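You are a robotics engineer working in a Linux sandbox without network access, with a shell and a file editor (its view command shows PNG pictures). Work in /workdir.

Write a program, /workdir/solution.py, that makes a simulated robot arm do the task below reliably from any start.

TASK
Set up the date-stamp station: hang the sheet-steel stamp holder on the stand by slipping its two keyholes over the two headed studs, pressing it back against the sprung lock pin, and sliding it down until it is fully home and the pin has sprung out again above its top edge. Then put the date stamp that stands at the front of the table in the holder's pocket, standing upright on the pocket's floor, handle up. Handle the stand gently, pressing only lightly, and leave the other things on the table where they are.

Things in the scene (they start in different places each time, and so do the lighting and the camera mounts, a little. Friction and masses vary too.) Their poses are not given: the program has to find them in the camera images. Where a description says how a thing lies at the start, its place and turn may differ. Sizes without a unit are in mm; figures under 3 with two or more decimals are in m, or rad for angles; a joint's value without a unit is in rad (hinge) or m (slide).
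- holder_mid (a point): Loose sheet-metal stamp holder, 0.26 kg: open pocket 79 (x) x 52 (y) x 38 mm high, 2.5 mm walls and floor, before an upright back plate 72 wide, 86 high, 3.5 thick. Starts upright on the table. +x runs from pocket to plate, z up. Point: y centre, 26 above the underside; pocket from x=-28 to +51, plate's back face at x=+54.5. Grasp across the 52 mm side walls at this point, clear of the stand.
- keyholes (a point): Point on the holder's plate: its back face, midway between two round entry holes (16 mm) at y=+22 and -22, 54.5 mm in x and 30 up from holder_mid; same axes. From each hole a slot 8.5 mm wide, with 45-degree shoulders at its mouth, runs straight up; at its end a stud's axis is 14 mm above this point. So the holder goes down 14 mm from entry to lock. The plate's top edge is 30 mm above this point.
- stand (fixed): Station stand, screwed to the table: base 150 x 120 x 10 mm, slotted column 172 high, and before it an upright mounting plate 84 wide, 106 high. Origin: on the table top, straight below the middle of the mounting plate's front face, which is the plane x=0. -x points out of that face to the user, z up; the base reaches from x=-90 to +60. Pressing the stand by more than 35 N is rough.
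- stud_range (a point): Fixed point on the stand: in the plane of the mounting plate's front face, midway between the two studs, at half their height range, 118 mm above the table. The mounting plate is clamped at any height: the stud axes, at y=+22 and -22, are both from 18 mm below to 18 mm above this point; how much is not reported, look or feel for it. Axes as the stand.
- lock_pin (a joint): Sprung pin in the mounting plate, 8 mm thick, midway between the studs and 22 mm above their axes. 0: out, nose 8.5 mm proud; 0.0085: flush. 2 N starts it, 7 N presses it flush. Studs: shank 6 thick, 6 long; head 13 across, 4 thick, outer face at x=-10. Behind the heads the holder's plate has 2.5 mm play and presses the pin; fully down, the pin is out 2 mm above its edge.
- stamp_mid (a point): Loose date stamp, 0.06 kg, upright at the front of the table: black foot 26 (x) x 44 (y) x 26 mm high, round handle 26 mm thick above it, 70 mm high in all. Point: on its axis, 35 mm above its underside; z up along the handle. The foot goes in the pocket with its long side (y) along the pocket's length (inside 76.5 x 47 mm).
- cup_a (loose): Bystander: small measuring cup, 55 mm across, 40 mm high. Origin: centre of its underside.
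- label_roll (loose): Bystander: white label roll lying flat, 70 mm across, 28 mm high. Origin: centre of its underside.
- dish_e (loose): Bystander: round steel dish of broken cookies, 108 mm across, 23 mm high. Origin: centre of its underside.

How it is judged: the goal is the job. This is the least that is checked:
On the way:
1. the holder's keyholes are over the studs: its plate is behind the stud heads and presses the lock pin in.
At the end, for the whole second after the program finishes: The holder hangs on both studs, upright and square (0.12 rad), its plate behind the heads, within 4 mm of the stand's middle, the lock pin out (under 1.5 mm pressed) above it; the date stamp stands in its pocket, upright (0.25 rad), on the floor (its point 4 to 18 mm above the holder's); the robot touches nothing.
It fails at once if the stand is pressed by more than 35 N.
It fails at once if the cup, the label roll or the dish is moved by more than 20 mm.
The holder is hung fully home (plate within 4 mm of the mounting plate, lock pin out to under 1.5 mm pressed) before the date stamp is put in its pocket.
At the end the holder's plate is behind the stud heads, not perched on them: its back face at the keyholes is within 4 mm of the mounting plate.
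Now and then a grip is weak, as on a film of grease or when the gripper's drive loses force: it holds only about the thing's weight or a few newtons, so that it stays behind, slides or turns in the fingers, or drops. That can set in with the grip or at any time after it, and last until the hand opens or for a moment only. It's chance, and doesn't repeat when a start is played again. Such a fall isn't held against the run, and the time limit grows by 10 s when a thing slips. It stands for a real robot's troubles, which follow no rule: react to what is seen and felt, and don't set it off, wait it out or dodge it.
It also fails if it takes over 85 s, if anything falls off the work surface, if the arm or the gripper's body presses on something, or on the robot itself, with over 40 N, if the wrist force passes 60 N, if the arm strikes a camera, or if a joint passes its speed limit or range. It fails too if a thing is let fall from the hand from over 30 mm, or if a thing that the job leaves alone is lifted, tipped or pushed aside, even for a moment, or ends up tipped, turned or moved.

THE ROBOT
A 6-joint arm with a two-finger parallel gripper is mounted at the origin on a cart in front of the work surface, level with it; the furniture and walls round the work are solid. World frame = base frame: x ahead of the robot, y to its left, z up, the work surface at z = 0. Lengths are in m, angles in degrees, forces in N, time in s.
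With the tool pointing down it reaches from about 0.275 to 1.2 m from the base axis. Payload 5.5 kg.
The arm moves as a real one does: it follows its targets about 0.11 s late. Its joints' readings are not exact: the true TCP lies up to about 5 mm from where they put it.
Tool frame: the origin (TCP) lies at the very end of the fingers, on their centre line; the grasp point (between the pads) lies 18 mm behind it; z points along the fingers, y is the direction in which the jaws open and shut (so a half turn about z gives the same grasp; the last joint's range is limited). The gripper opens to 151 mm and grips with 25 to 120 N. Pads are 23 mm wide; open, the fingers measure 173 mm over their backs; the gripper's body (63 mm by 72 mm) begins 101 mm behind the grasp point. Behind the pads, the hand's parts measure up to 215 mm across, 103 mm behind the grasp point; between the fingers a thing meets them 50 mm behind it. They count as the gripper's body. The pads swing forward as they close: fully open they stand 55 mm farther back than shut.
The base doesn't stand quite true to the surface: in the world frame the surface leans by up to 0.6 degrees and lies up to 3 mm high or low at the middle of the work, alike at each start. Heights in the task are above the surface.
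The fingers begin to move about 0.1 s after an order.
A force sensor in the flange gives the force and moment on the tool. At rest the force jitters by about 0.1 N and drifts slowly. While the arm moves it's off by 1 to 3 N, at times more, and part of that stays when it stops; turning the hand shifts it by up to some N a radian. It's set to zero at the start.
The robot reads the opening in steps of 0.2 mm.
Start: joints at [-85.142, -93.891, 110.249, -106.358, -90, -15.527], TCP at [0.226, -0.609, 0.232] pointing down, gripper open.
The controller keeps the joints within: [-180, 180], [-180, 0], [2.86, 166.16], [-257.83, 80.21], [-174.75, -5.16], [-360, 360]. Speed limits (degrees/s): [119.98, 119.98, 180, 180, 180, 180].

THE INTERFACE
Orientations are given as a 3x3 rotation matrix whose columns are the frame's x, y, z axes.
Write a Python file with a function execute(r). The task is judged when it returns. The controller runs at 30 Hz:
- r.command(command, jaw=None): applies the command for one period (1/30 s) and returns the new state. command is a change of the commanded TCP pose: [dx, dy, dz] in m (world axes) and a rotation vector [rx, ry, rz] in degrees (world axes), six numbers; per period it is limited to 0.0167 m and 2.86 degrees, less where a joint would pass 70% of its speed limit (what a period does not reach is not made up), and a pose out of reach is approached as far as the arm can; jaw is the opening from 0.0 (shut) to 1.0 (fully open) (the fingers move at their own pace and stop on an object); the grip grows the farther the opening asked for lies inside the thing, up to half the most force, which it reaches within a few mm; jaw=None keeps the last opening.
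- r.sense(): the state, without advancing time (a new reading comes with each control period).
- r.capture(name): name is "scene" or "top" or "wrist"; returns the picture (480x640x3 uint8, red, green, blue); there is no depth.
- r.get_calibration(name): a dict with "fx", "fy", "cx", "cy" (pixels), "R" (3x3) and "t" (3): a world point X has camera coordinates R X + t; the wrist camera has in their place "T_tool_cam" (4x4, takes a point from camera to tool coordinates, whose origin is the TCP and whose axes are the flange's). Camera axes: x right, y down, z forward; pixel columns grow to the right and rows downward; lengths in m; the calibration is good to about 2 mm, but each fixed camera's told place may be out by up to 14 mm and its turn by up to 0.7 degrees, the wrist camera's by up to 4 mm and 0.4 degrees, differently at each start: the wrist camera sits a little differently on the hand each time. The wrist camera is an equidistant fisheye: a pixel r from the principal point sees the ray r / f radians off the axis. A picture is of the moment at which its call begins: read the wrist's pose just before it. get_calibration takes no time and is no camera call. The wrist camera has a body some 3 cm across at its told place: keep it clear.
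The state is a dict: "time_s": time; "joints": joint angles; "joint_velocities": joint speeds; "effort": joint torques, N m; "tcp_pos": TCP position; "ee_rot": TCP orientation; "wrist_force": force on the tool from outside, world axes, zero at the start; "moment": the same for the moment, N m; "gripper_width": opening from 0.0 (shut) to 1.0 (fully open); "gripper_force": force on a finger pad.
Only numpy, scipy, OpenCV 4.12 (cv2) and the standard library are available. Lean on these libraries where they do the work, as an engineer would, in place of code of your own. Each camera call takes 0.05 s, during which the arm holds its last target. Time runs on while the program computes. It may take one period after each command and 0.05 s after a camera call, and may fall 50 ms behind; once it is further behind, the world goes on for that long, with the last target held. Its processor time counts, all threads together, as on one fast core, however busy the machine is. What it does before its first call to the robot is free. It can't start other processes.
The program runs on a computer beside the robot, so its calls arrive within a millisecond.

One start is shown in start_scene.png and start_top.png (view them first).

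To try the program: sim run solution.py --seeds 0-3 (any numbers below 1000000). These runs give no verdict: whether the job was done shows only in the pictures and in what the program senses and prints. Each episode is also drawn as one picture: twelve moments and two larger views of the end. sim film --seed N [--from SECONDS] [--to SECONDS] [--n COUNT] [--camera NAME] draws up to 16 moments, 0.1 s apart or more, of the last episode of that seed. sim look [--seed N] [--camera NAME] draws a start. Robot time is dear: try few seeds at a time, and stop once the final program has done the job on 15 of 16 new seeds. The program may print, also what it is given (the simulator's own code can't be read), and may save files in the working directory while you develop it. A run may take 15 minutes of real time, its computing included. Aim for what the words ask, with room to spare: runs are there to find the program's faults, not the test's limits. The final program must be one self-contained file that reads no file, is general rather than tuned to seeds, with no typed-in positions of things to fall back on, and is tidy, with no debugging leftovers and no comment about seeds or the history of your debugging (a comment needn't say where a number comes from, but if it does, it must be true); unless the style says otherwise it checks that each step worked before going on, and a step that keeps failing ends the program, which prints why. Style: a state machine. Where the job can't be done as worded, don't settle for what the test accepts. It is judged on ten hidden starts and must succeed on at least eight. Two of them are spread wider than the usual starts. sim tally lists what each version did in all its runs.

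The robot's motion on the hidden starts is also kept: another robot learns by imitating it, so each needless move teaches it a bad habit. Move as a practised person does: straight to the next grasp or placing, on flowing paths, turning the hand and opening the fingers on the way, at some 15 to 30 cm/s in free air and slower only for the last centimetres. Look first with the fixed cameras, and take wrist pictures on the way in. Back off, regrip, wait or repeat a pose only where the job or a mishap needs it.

View /workdir/start_scene.png

View /workdir/start_top.png

```bash
cd /workdir; ls -la; sim --help; sim run --help; sim look --help; sim film --help; nproc; python3 -V
```

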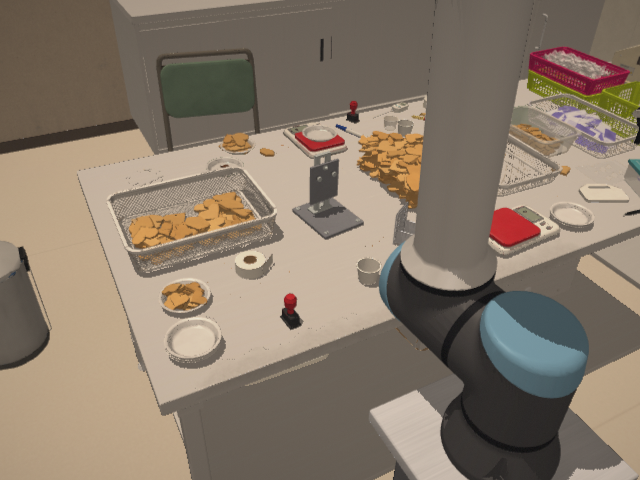

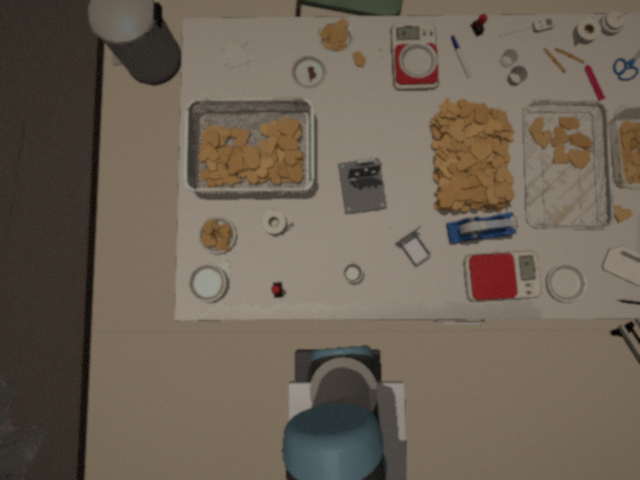

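```text
total 796
drwxr-xr-x  3 agent agent   4096 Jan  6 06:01 .
drwxr-xr-x 23 root  root    4096 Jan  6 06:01 ..
drwxr-xr-x  2 agent agent   4096 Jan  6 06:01 pics
-rw-r--r--  1 agent agent 374995 Jan  1  1970 start_scene.png
-rw-r--r--  1 agent agent 423487 Jan  1  1970 start_top.png
usage: sim [-h] {run,look,film,tally} ...

positional arguments:
  {run,look,film,tally}

options:
  -h, --help            show this help message and exit
usage: sim run [-h] [--seeds SEEDS] [--film] program

positional arguments:
  program

options:
  -h, --help     show this help message and exit
  --seeds SEEDS
  --film
usage: sim look [-h] [--seed SEED] [--camera CAMERA]

options:
  -h, --help       show this help message and exit
  --seed SEED
  --camera CAMERA
usage: sim film [-h] [--seed SEED] [--from START] [--to STOP] [--n N]
                [--camera CAMERA]

options:
  -h, --help       show this help message and exit
  --seed SEED
  --from START
  --to STOP
  --n N
  --camera CAMERA
4
Python 3.13.15
```

```bash
cd /workdir; mkdir -p d; cat > cap.py <<'E'
import numpy as np, cv2, pickle, time
def execute(r):
    s=r.sense()
    D={'s':s}
    for n in ['scene','top','wrist']:
        D[n]=r.capture(n); D[n+'_c']=r.get_calibration(n)
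    import os
    k=len([f for f in os.listdir('d') if f.startswith('start')])
    pickle.dump(D,open('d/start_%d_%d.pkl'%(k,os.getpid()),'wb'))
    print(k, s)
    for n in ['scene','top','wrist']: print(n,D[n+'_c'])
E
time sim run cap.py --seeds 0-1; ls d pics; sim look --seed 2 --camera top; sim tally
```

```text
seed 0: ran (1.45 s)
  peaks (forces smoothed over 0.04 s; joint_speed as a share of its limit): {'wrist_N': 0.05, 'joint_speed': 0.0}
  printed:
    1 {'time_s': 0.0, 'joints': array([ -85.14172534,  -93.89069143,  110.24891979, -106.35808457,
            -90.00011979,  -15.52768301]), 'joint_velocities': array([ 0.0963446 , -0.04752114, -0.24964402, -0.03910784, -0.24709931,
           -0.00614718]), 'effort': array([ 3.52210437e-01, -4.06569687e+01, -4.71140533e+01, -4.51675137e+00,
            2.70673075e-02,  6.16007112e-03]), 'tcp_pos': array([ 0.22641541, -0.60930432,  0.23200735]), 'ee_rot': array([[ 3.48342323e-01, -9.37367391e-01, -2.29579212e-06],
           [-9.37367391e-01, -3.48342323e-01,  2.32353617e-06],
           [-2.97772860e-06,  1.34261468e-06, -1.00000000e+00]]), 'wrist_force': array([0., 0., 0.]), 'moment': array([-6.06161435e-05, -8.52888504e-04,  5.15921126e-04]), 'gripper_force': 0.0, 'gripper_width': 0.9994827586206897}
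    scene {'fx': 578.9720713865594, 'fy': 578.9720713865594, 'cx': 321.3508834259347, 'cy': 236.26782769018405, 'R': array([[-0.47800355, -0.8781162 , -0.02060452],
           [-0.51912229,  0.30135196, -0.79981188],
           [ 0.70853698, -0.37161666, -0.599897  ]]), 't': array([0.28833292, 0.32546482, 0.95516645])}
    top {'fx': 498.084721866591, 'fy': 498.084721866591, 'cx': 314.1458424697745, 'cy': 243.66706314605457, 'R': array([[-0.00301395, -0.99998242,  0.00510725],
           [-0.99437535,  0.00245626, -0.10588494],
           [ 0.10587053, -0.00539765, -0.99436527]]), 't': array([0.08435215, 0.56097259, 1.35571279])}
    wrist {'fx': 371.64829954431775, 'fy': 371.64829954431775, 'cx': 315.2907072274901, 'cy': 243.08121851211843, 'T_tool_cam': array([[ 1.34441435e-04, -9.33256223e-01, -3.59211365e-01,
             9.83983226e-02],
           [ 9.99999273e-01,  5.55948971e-04, -1.07012622e-03,
            -1.03030074e-02],
           [ 1.19840514e-03, -3.59210959e-01,  9.33255619e-01,
            -2.23957808e-01],
           [ 0.00000000e+00,  0.00000000e+00,  0.00000000e+00,
             1.00000000e+00]])}
seed 1: ran (1.45 s)
  peaks (forces smoothed over 0.04 s; joint_speed as a share of its limit): {'wrist_N': 0.05, 'joint_speed': 0.0}
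  printed:
    0 {'time_s': 0.0, 'joints': array([ -85.14148465,  -93.89047085,  110.24858413, -106.35832416,
            -90.0000518 ,  -15.52704637]), 'joint_velocities': array([-0.02826138,  0.04031739, -0.22306772,  0.02838646,  0.09964024,
            0.15107695]), 'effort': array([ 3.55573834e-01, -4.06773072e+01, -4.71063768e+01, -4.51444801e+00,
            4.42064309e-02,  1.43994743e-02]), 'tcp_pos': array([ 0.22641888, -0.60930846,  0.23200935]), 'ee_rot': array([[ 3.48335845e-01, -9.37369798e-01, -5.89115486e-07],
           [-9.37369798e-01, -3.48335845e-01, -3.74376210e-06],
           [ 3.30407948e-06,  1.85630560e-06, -1.00000000e+00]]), 'wrist_force': array([0., 0., 0.]), 'moment': array([0.00988546, 0.00658993, 0.00372495]), 'gripper_force': 0.0, 'gripper_width': 0.9994827586206897}
    scene {'fx': 578.9720713865594, 'fy': 578.9720713865594, 'cx': 321.3508834259347, 'cy': 236.26782769018405, 'R': array([[-0.44052231, -0.8977371 , -0.002864  ],
           [-0.53087653,  0.26307272, -0.80558231],
           [ 0.72395456, -0.35335655, -0.59247695]]), 't': array([0.32452655, 0.34627709, 0.93538531])}
    top {'fx': 498.084721866591, 'fy': 498.084721866591, 'cx': 314.1458424697745, 'cy': 243.66706314605457, 'R': array([[-0.01895026, -0.99981387,  0.00362092],
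           [-0.99644554,  0.01858886, -0.08216294],
           [ 0.08208033, -0.00516506, -0.99661233]]), 't': array([0.08516949, 0.51611833, 1.35879397])}
    wrist {'fx': 371.64829954431775, 'fy': 371.64829954431775, 'cx': 315.2907072274901, 'cy': 243.08121851211843, 'T_tool_cam': array([[ 1.34441435e-04, -9.33256223e-01, -3.59211365e-01,
             9.83979804e-02],
           [ 9.99999273e-01,  5.55948971e-04, -1.07012622e-03,
            -1.02999587e-02],
           [ 1.19840514e-03, -3.59210959e-01,  9.33255619e-01,
            -2.23957575e-01],
           [ 0.00000000e+00,  0.00000000e+00,  0.00000000e+00,
             1.00000000e+00]])}
2 run
d:
start_0_871.pkl
start_1_870.pkl

pics:
picture: /workdir/pics/look_1.png
version 1, cap.py: 2 runs, on seeds 0-1; peak wrist force 0 N, highest fall 0 mm, largest shift of a thing to be left alone 0 mm
The program as it stands hasn't run.

real	0m14.576s
user	0m0.039s
sys	0m0.000s
```

```bash
cd /workdir; for s in 3 4 5 6 7 8 9 10; do sim look --seed $s --camera top; done;  for s in 2 3 4 5; do sim look --seed $s --camera scene; done; python3 -c "
import cv2,pickle,glob,numpy as np
print(cv2.imread('pics/look_1.png').shape)
L=[]
for f in sorted(glob.glob('d/start*')):
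    D=pickle.load(open(f,'rb')); L.append(np.hstack([D[n][...,::-1] for n in ['scene','top','wrist']]))
cv2.imwrite('a.png',np.vstack(L))
"
```

View /workdir/a.png

```text
picture: /workdir/pics/look_2.png
picture: /workdir/pics/look_3.png
picture: /workdir/pics/look_4.png
picture: /workdir/pics/look_5.png
picture: /workdir/pics/look_6.png
picture: /workdir/pics/look_7.png
picture: /workdir/pics/look_8.png
picture: /workdir/pics/look_9.png
picture: /workdir/pics/look_10.png
picture: /workdir/pics/look_11.png
picture: /workdir/pics/look_12.png
picture: /workdir/pics/look_13.png
(480, 640, 3)
```

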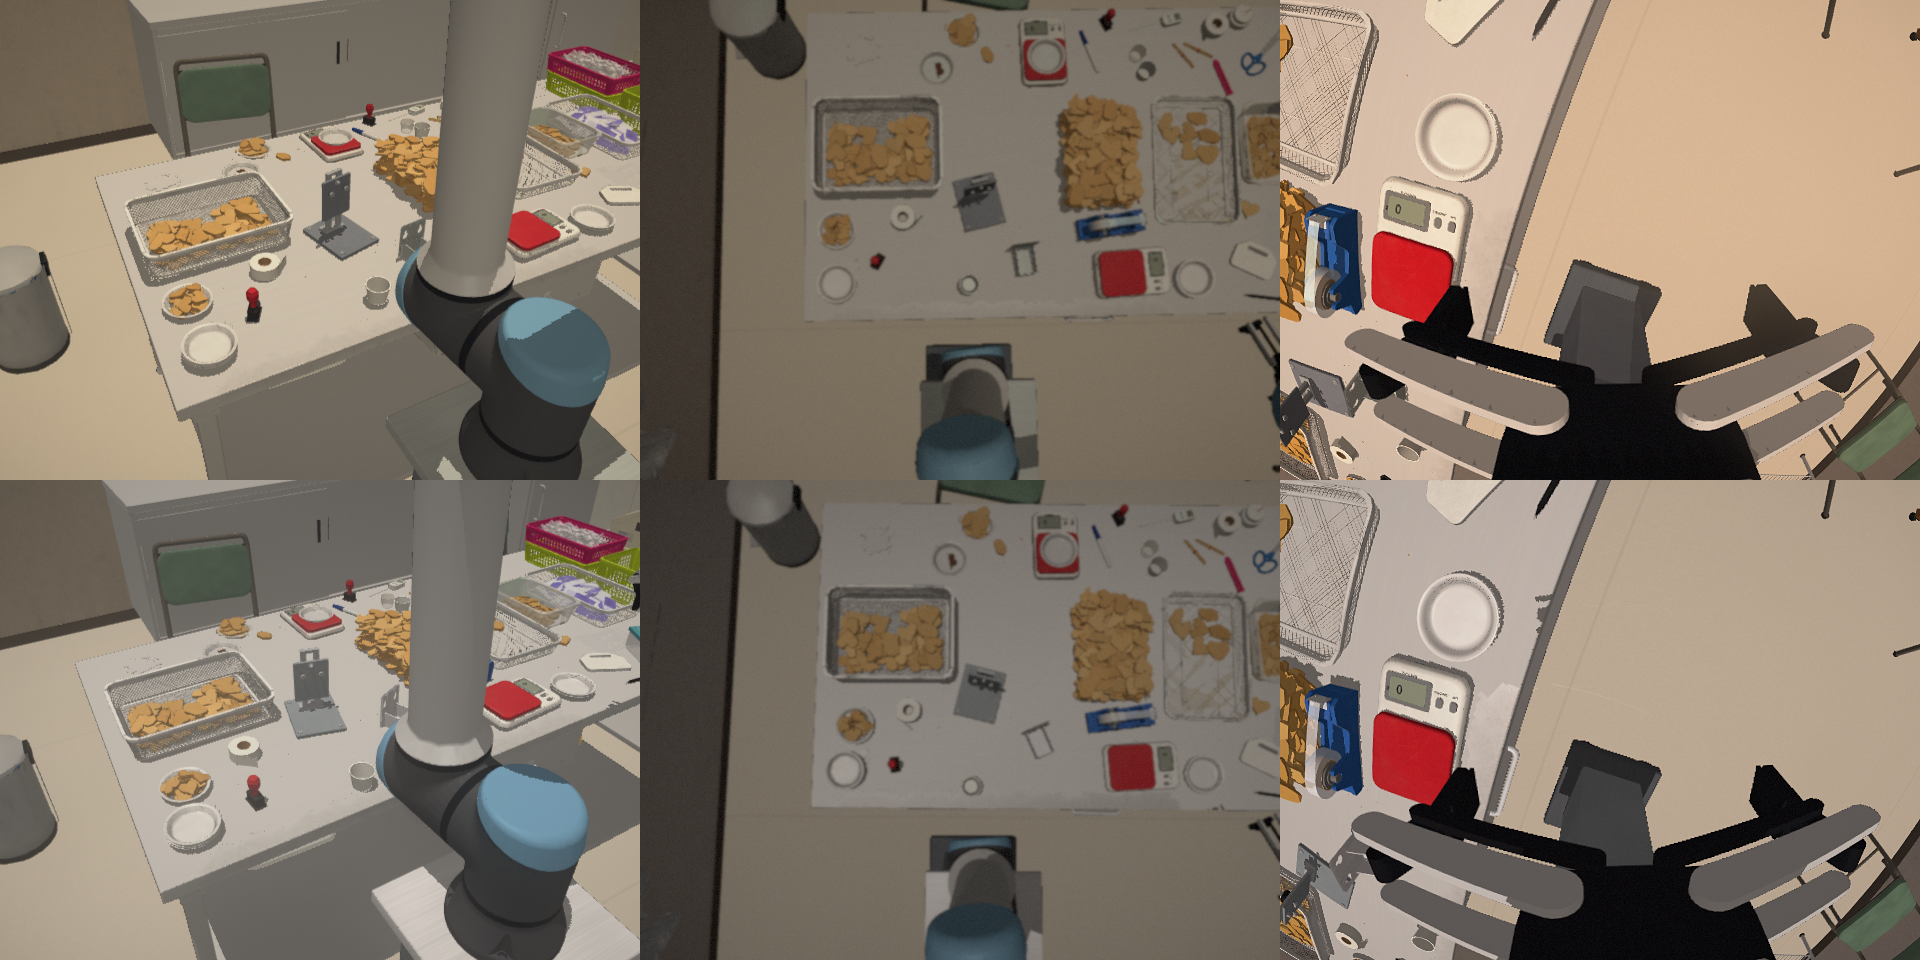

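```bash
cd /workdir; python3 -c "
import cv2,numpy as np
L=[cv2.resize(cv2.imread('pics/look_%d.png'%i)[130:330,170:490],None,fx=2,fy=2,interpolation=cv2.INTER_CUBIC) for i in range(1,10)]
cv2.imwrite('a.png',np.vstack([np.hstack(L[i:i+3]) for i in (0,3,6)]))
L=[cv2.resize(cv2.imread('pics/look_%d.png'%i)[130:360,160:480],None,fx=3,fy=3,interpolation=cv2.INTER_CUBIC) for i in range(10,14)]
cv2.imwrite('b.png',np.vstack([np.hstack(L[i:i+2]) for i in (0,2)]))
"
```

View /workdir/a.png

View /workdir/b.png

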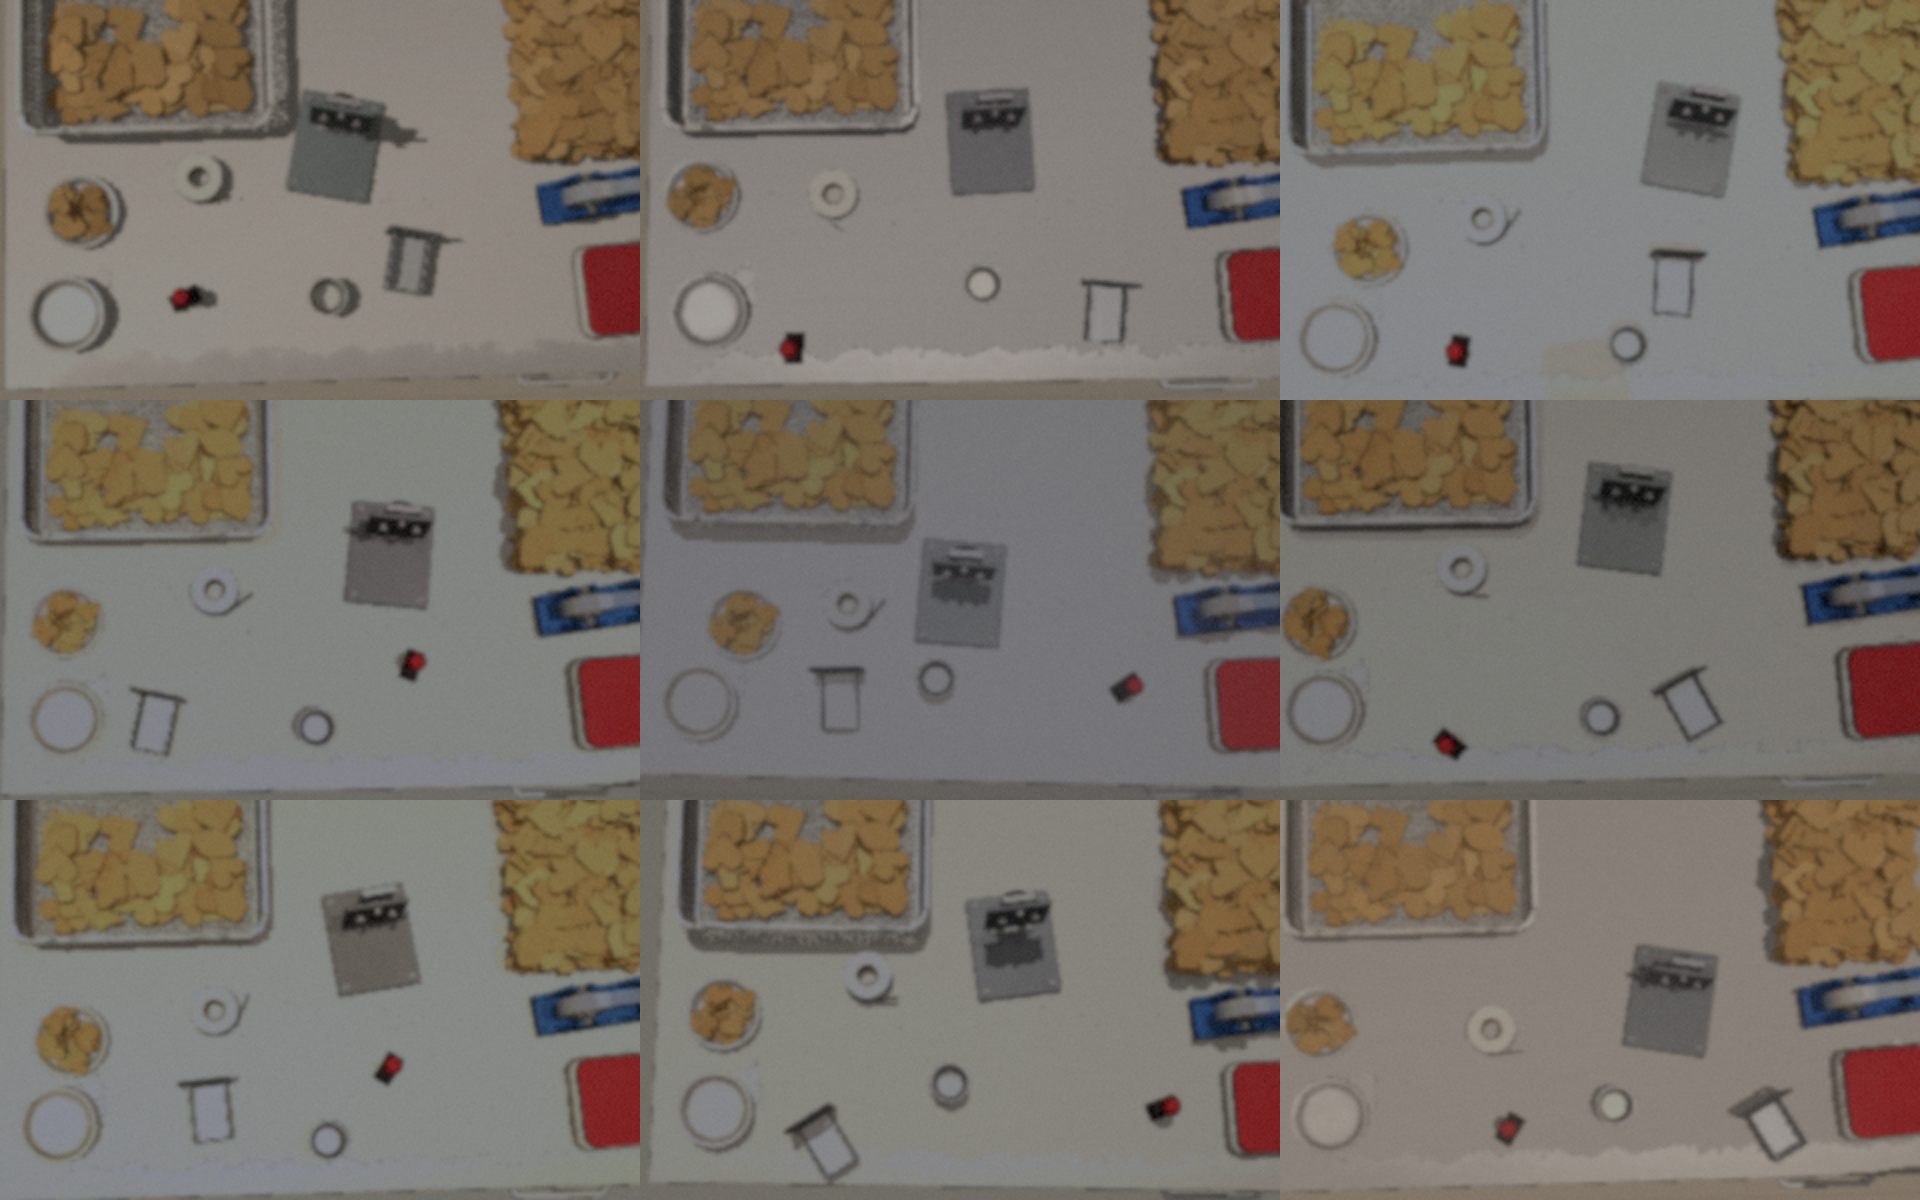

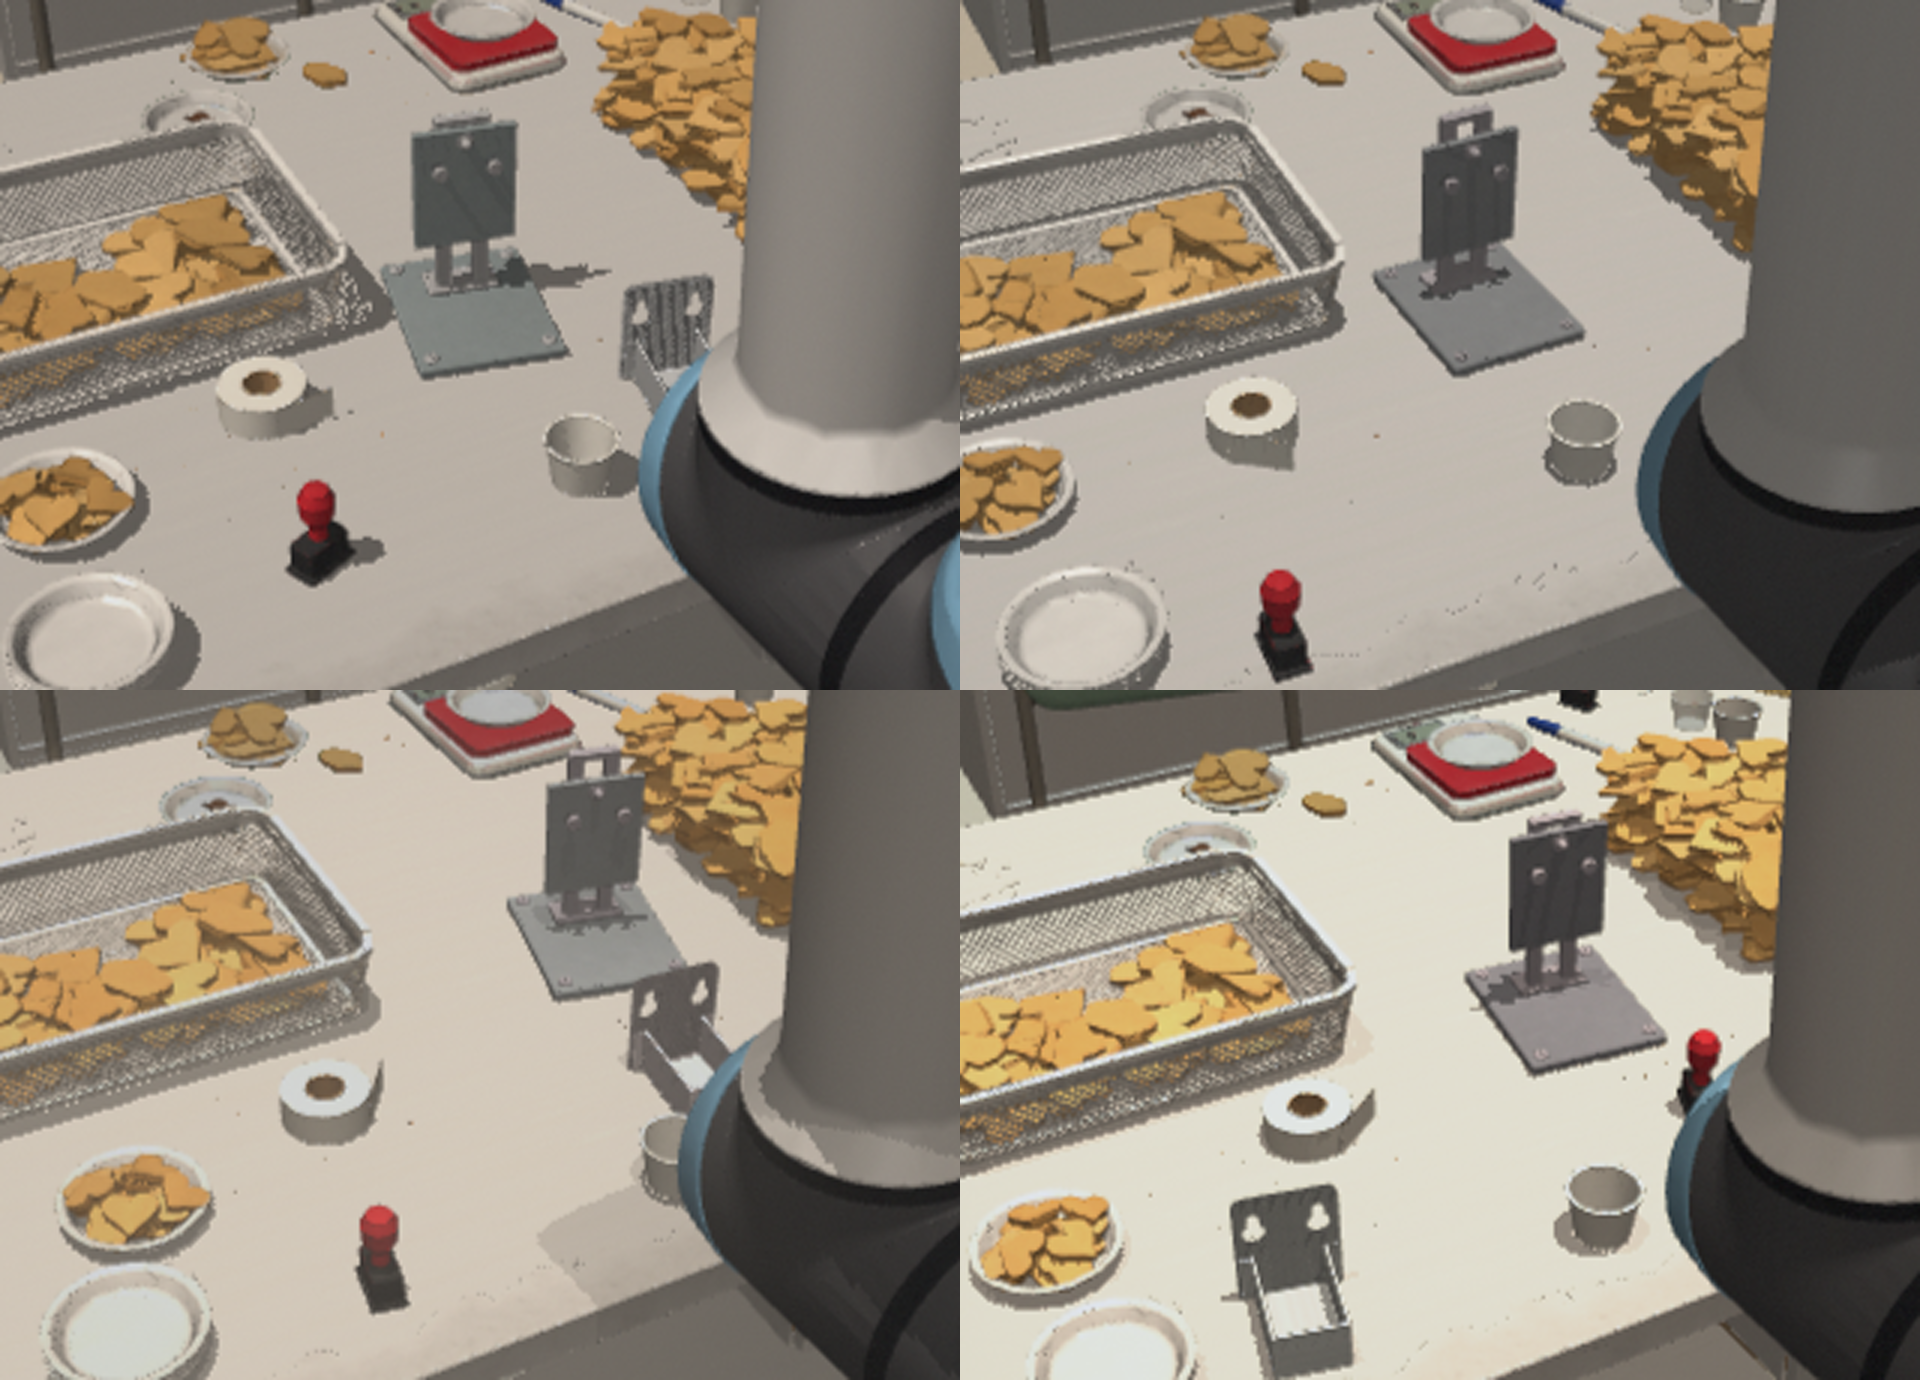

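```bash
cd /workdir; cat > kin.py <<'E'
import numpy as np
from scipy.spatial.transform import Rotation as Rot
from scipy.optimize import least_squares
def fk(q,P,tl=0):
    d1,a2,a3,d4,d5,d6=P
    T=np.diag([-1,-1,1,1.]);out=[]
    for th,d,a,al in zip(np.radians(q),[d1,0,0,d4,d5,d6+tl],[0,-a2,-a3,0,0,0],[np.pi/2,0,0,np.pi/2,-np.pi/2,0]):
        c,s,ca,sa=np.cos(th),np.sin(th),np.cos(al),np.sin(al)
        T=T@np.array([[c,-s*ca,s*sa,a*c],[s,c*ca,-c*sa,a*s],[0,sa,ca,d],[0,0,0,1]]);out.append(T)
    return out
q0=[-85.142, -93.891, 110.249, -106.358, -90, -15.527]
PE=(.1807,.6127,.57155,.17415,.11985,.11655)
if __name__=='__main__':
  for P in [PE,(.1273,.612,.5723,.163941,.1157,.0922)]:
    print(fk(q0,P)[-1].round(4))
E
python3 kin.py
cat > top.py <<'E'
import numpy as np, cv2, pickle, glob
for f in sorted(glob.glob('d/start*')):
    D=pickle.load(open(f,'rb')); c=D['top_c']
    K=np.array([[c['fx'],0,c['cx']],[0,c['fy'],c['cy']],[0,0,1]])
    H=K@np.c_[c['R'][:,:2],c['t']]
    print(-c['R'].T@c['t'])
    for p in ([(384,260),(237,262),(339,203),(327,285),(166,320),(640,320),(166,12)] if '_0_' in f else [(399,260),(254,285),(340,213)]):
        v=np.linalg.solve(H,[*p,1]);print(p,v[:2]/v[2])
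E
python3 top.py
```

```text
[[-0.9374 -0.3483  0.      0.2266]
 [-0.3483  0.9374 -0.     -0.6097]
 [-0.     -0.     -1.      0.5145]
 [ 0.      0.      0.      1.    ]]
[[-0.9374 -0.3483  0.      0.2161]
 [-0.3483  0.9374 -0.     -0.6072]
 [-0.     -0.     -1.      0.4845]
 [ 0.      0.      0.      1.    ]]
[0.40436753 0.08257783 1.39628823]
(384, 260) [ 0.46971932 -0.11981282]
(237, 262) [0.47184996 0.29250366]
(339, 203) [0.63360819 0.00276548]
(327, 285) [0.40284019 0.04162891]
(166, 320) [0.3145442  0.49037324]
(640, 320) [ 0.28922717 -0.8277359 ]
(166, 12) [1.20647901 0.49523929]
[0.41454151 0.09029044 1.40704146]
(399, 260) [ 0.5172152  -0.15764348]
(254, 285) [0.4477877  0.25227527]
(340, 213) [0.65238365 0.00843209]
```

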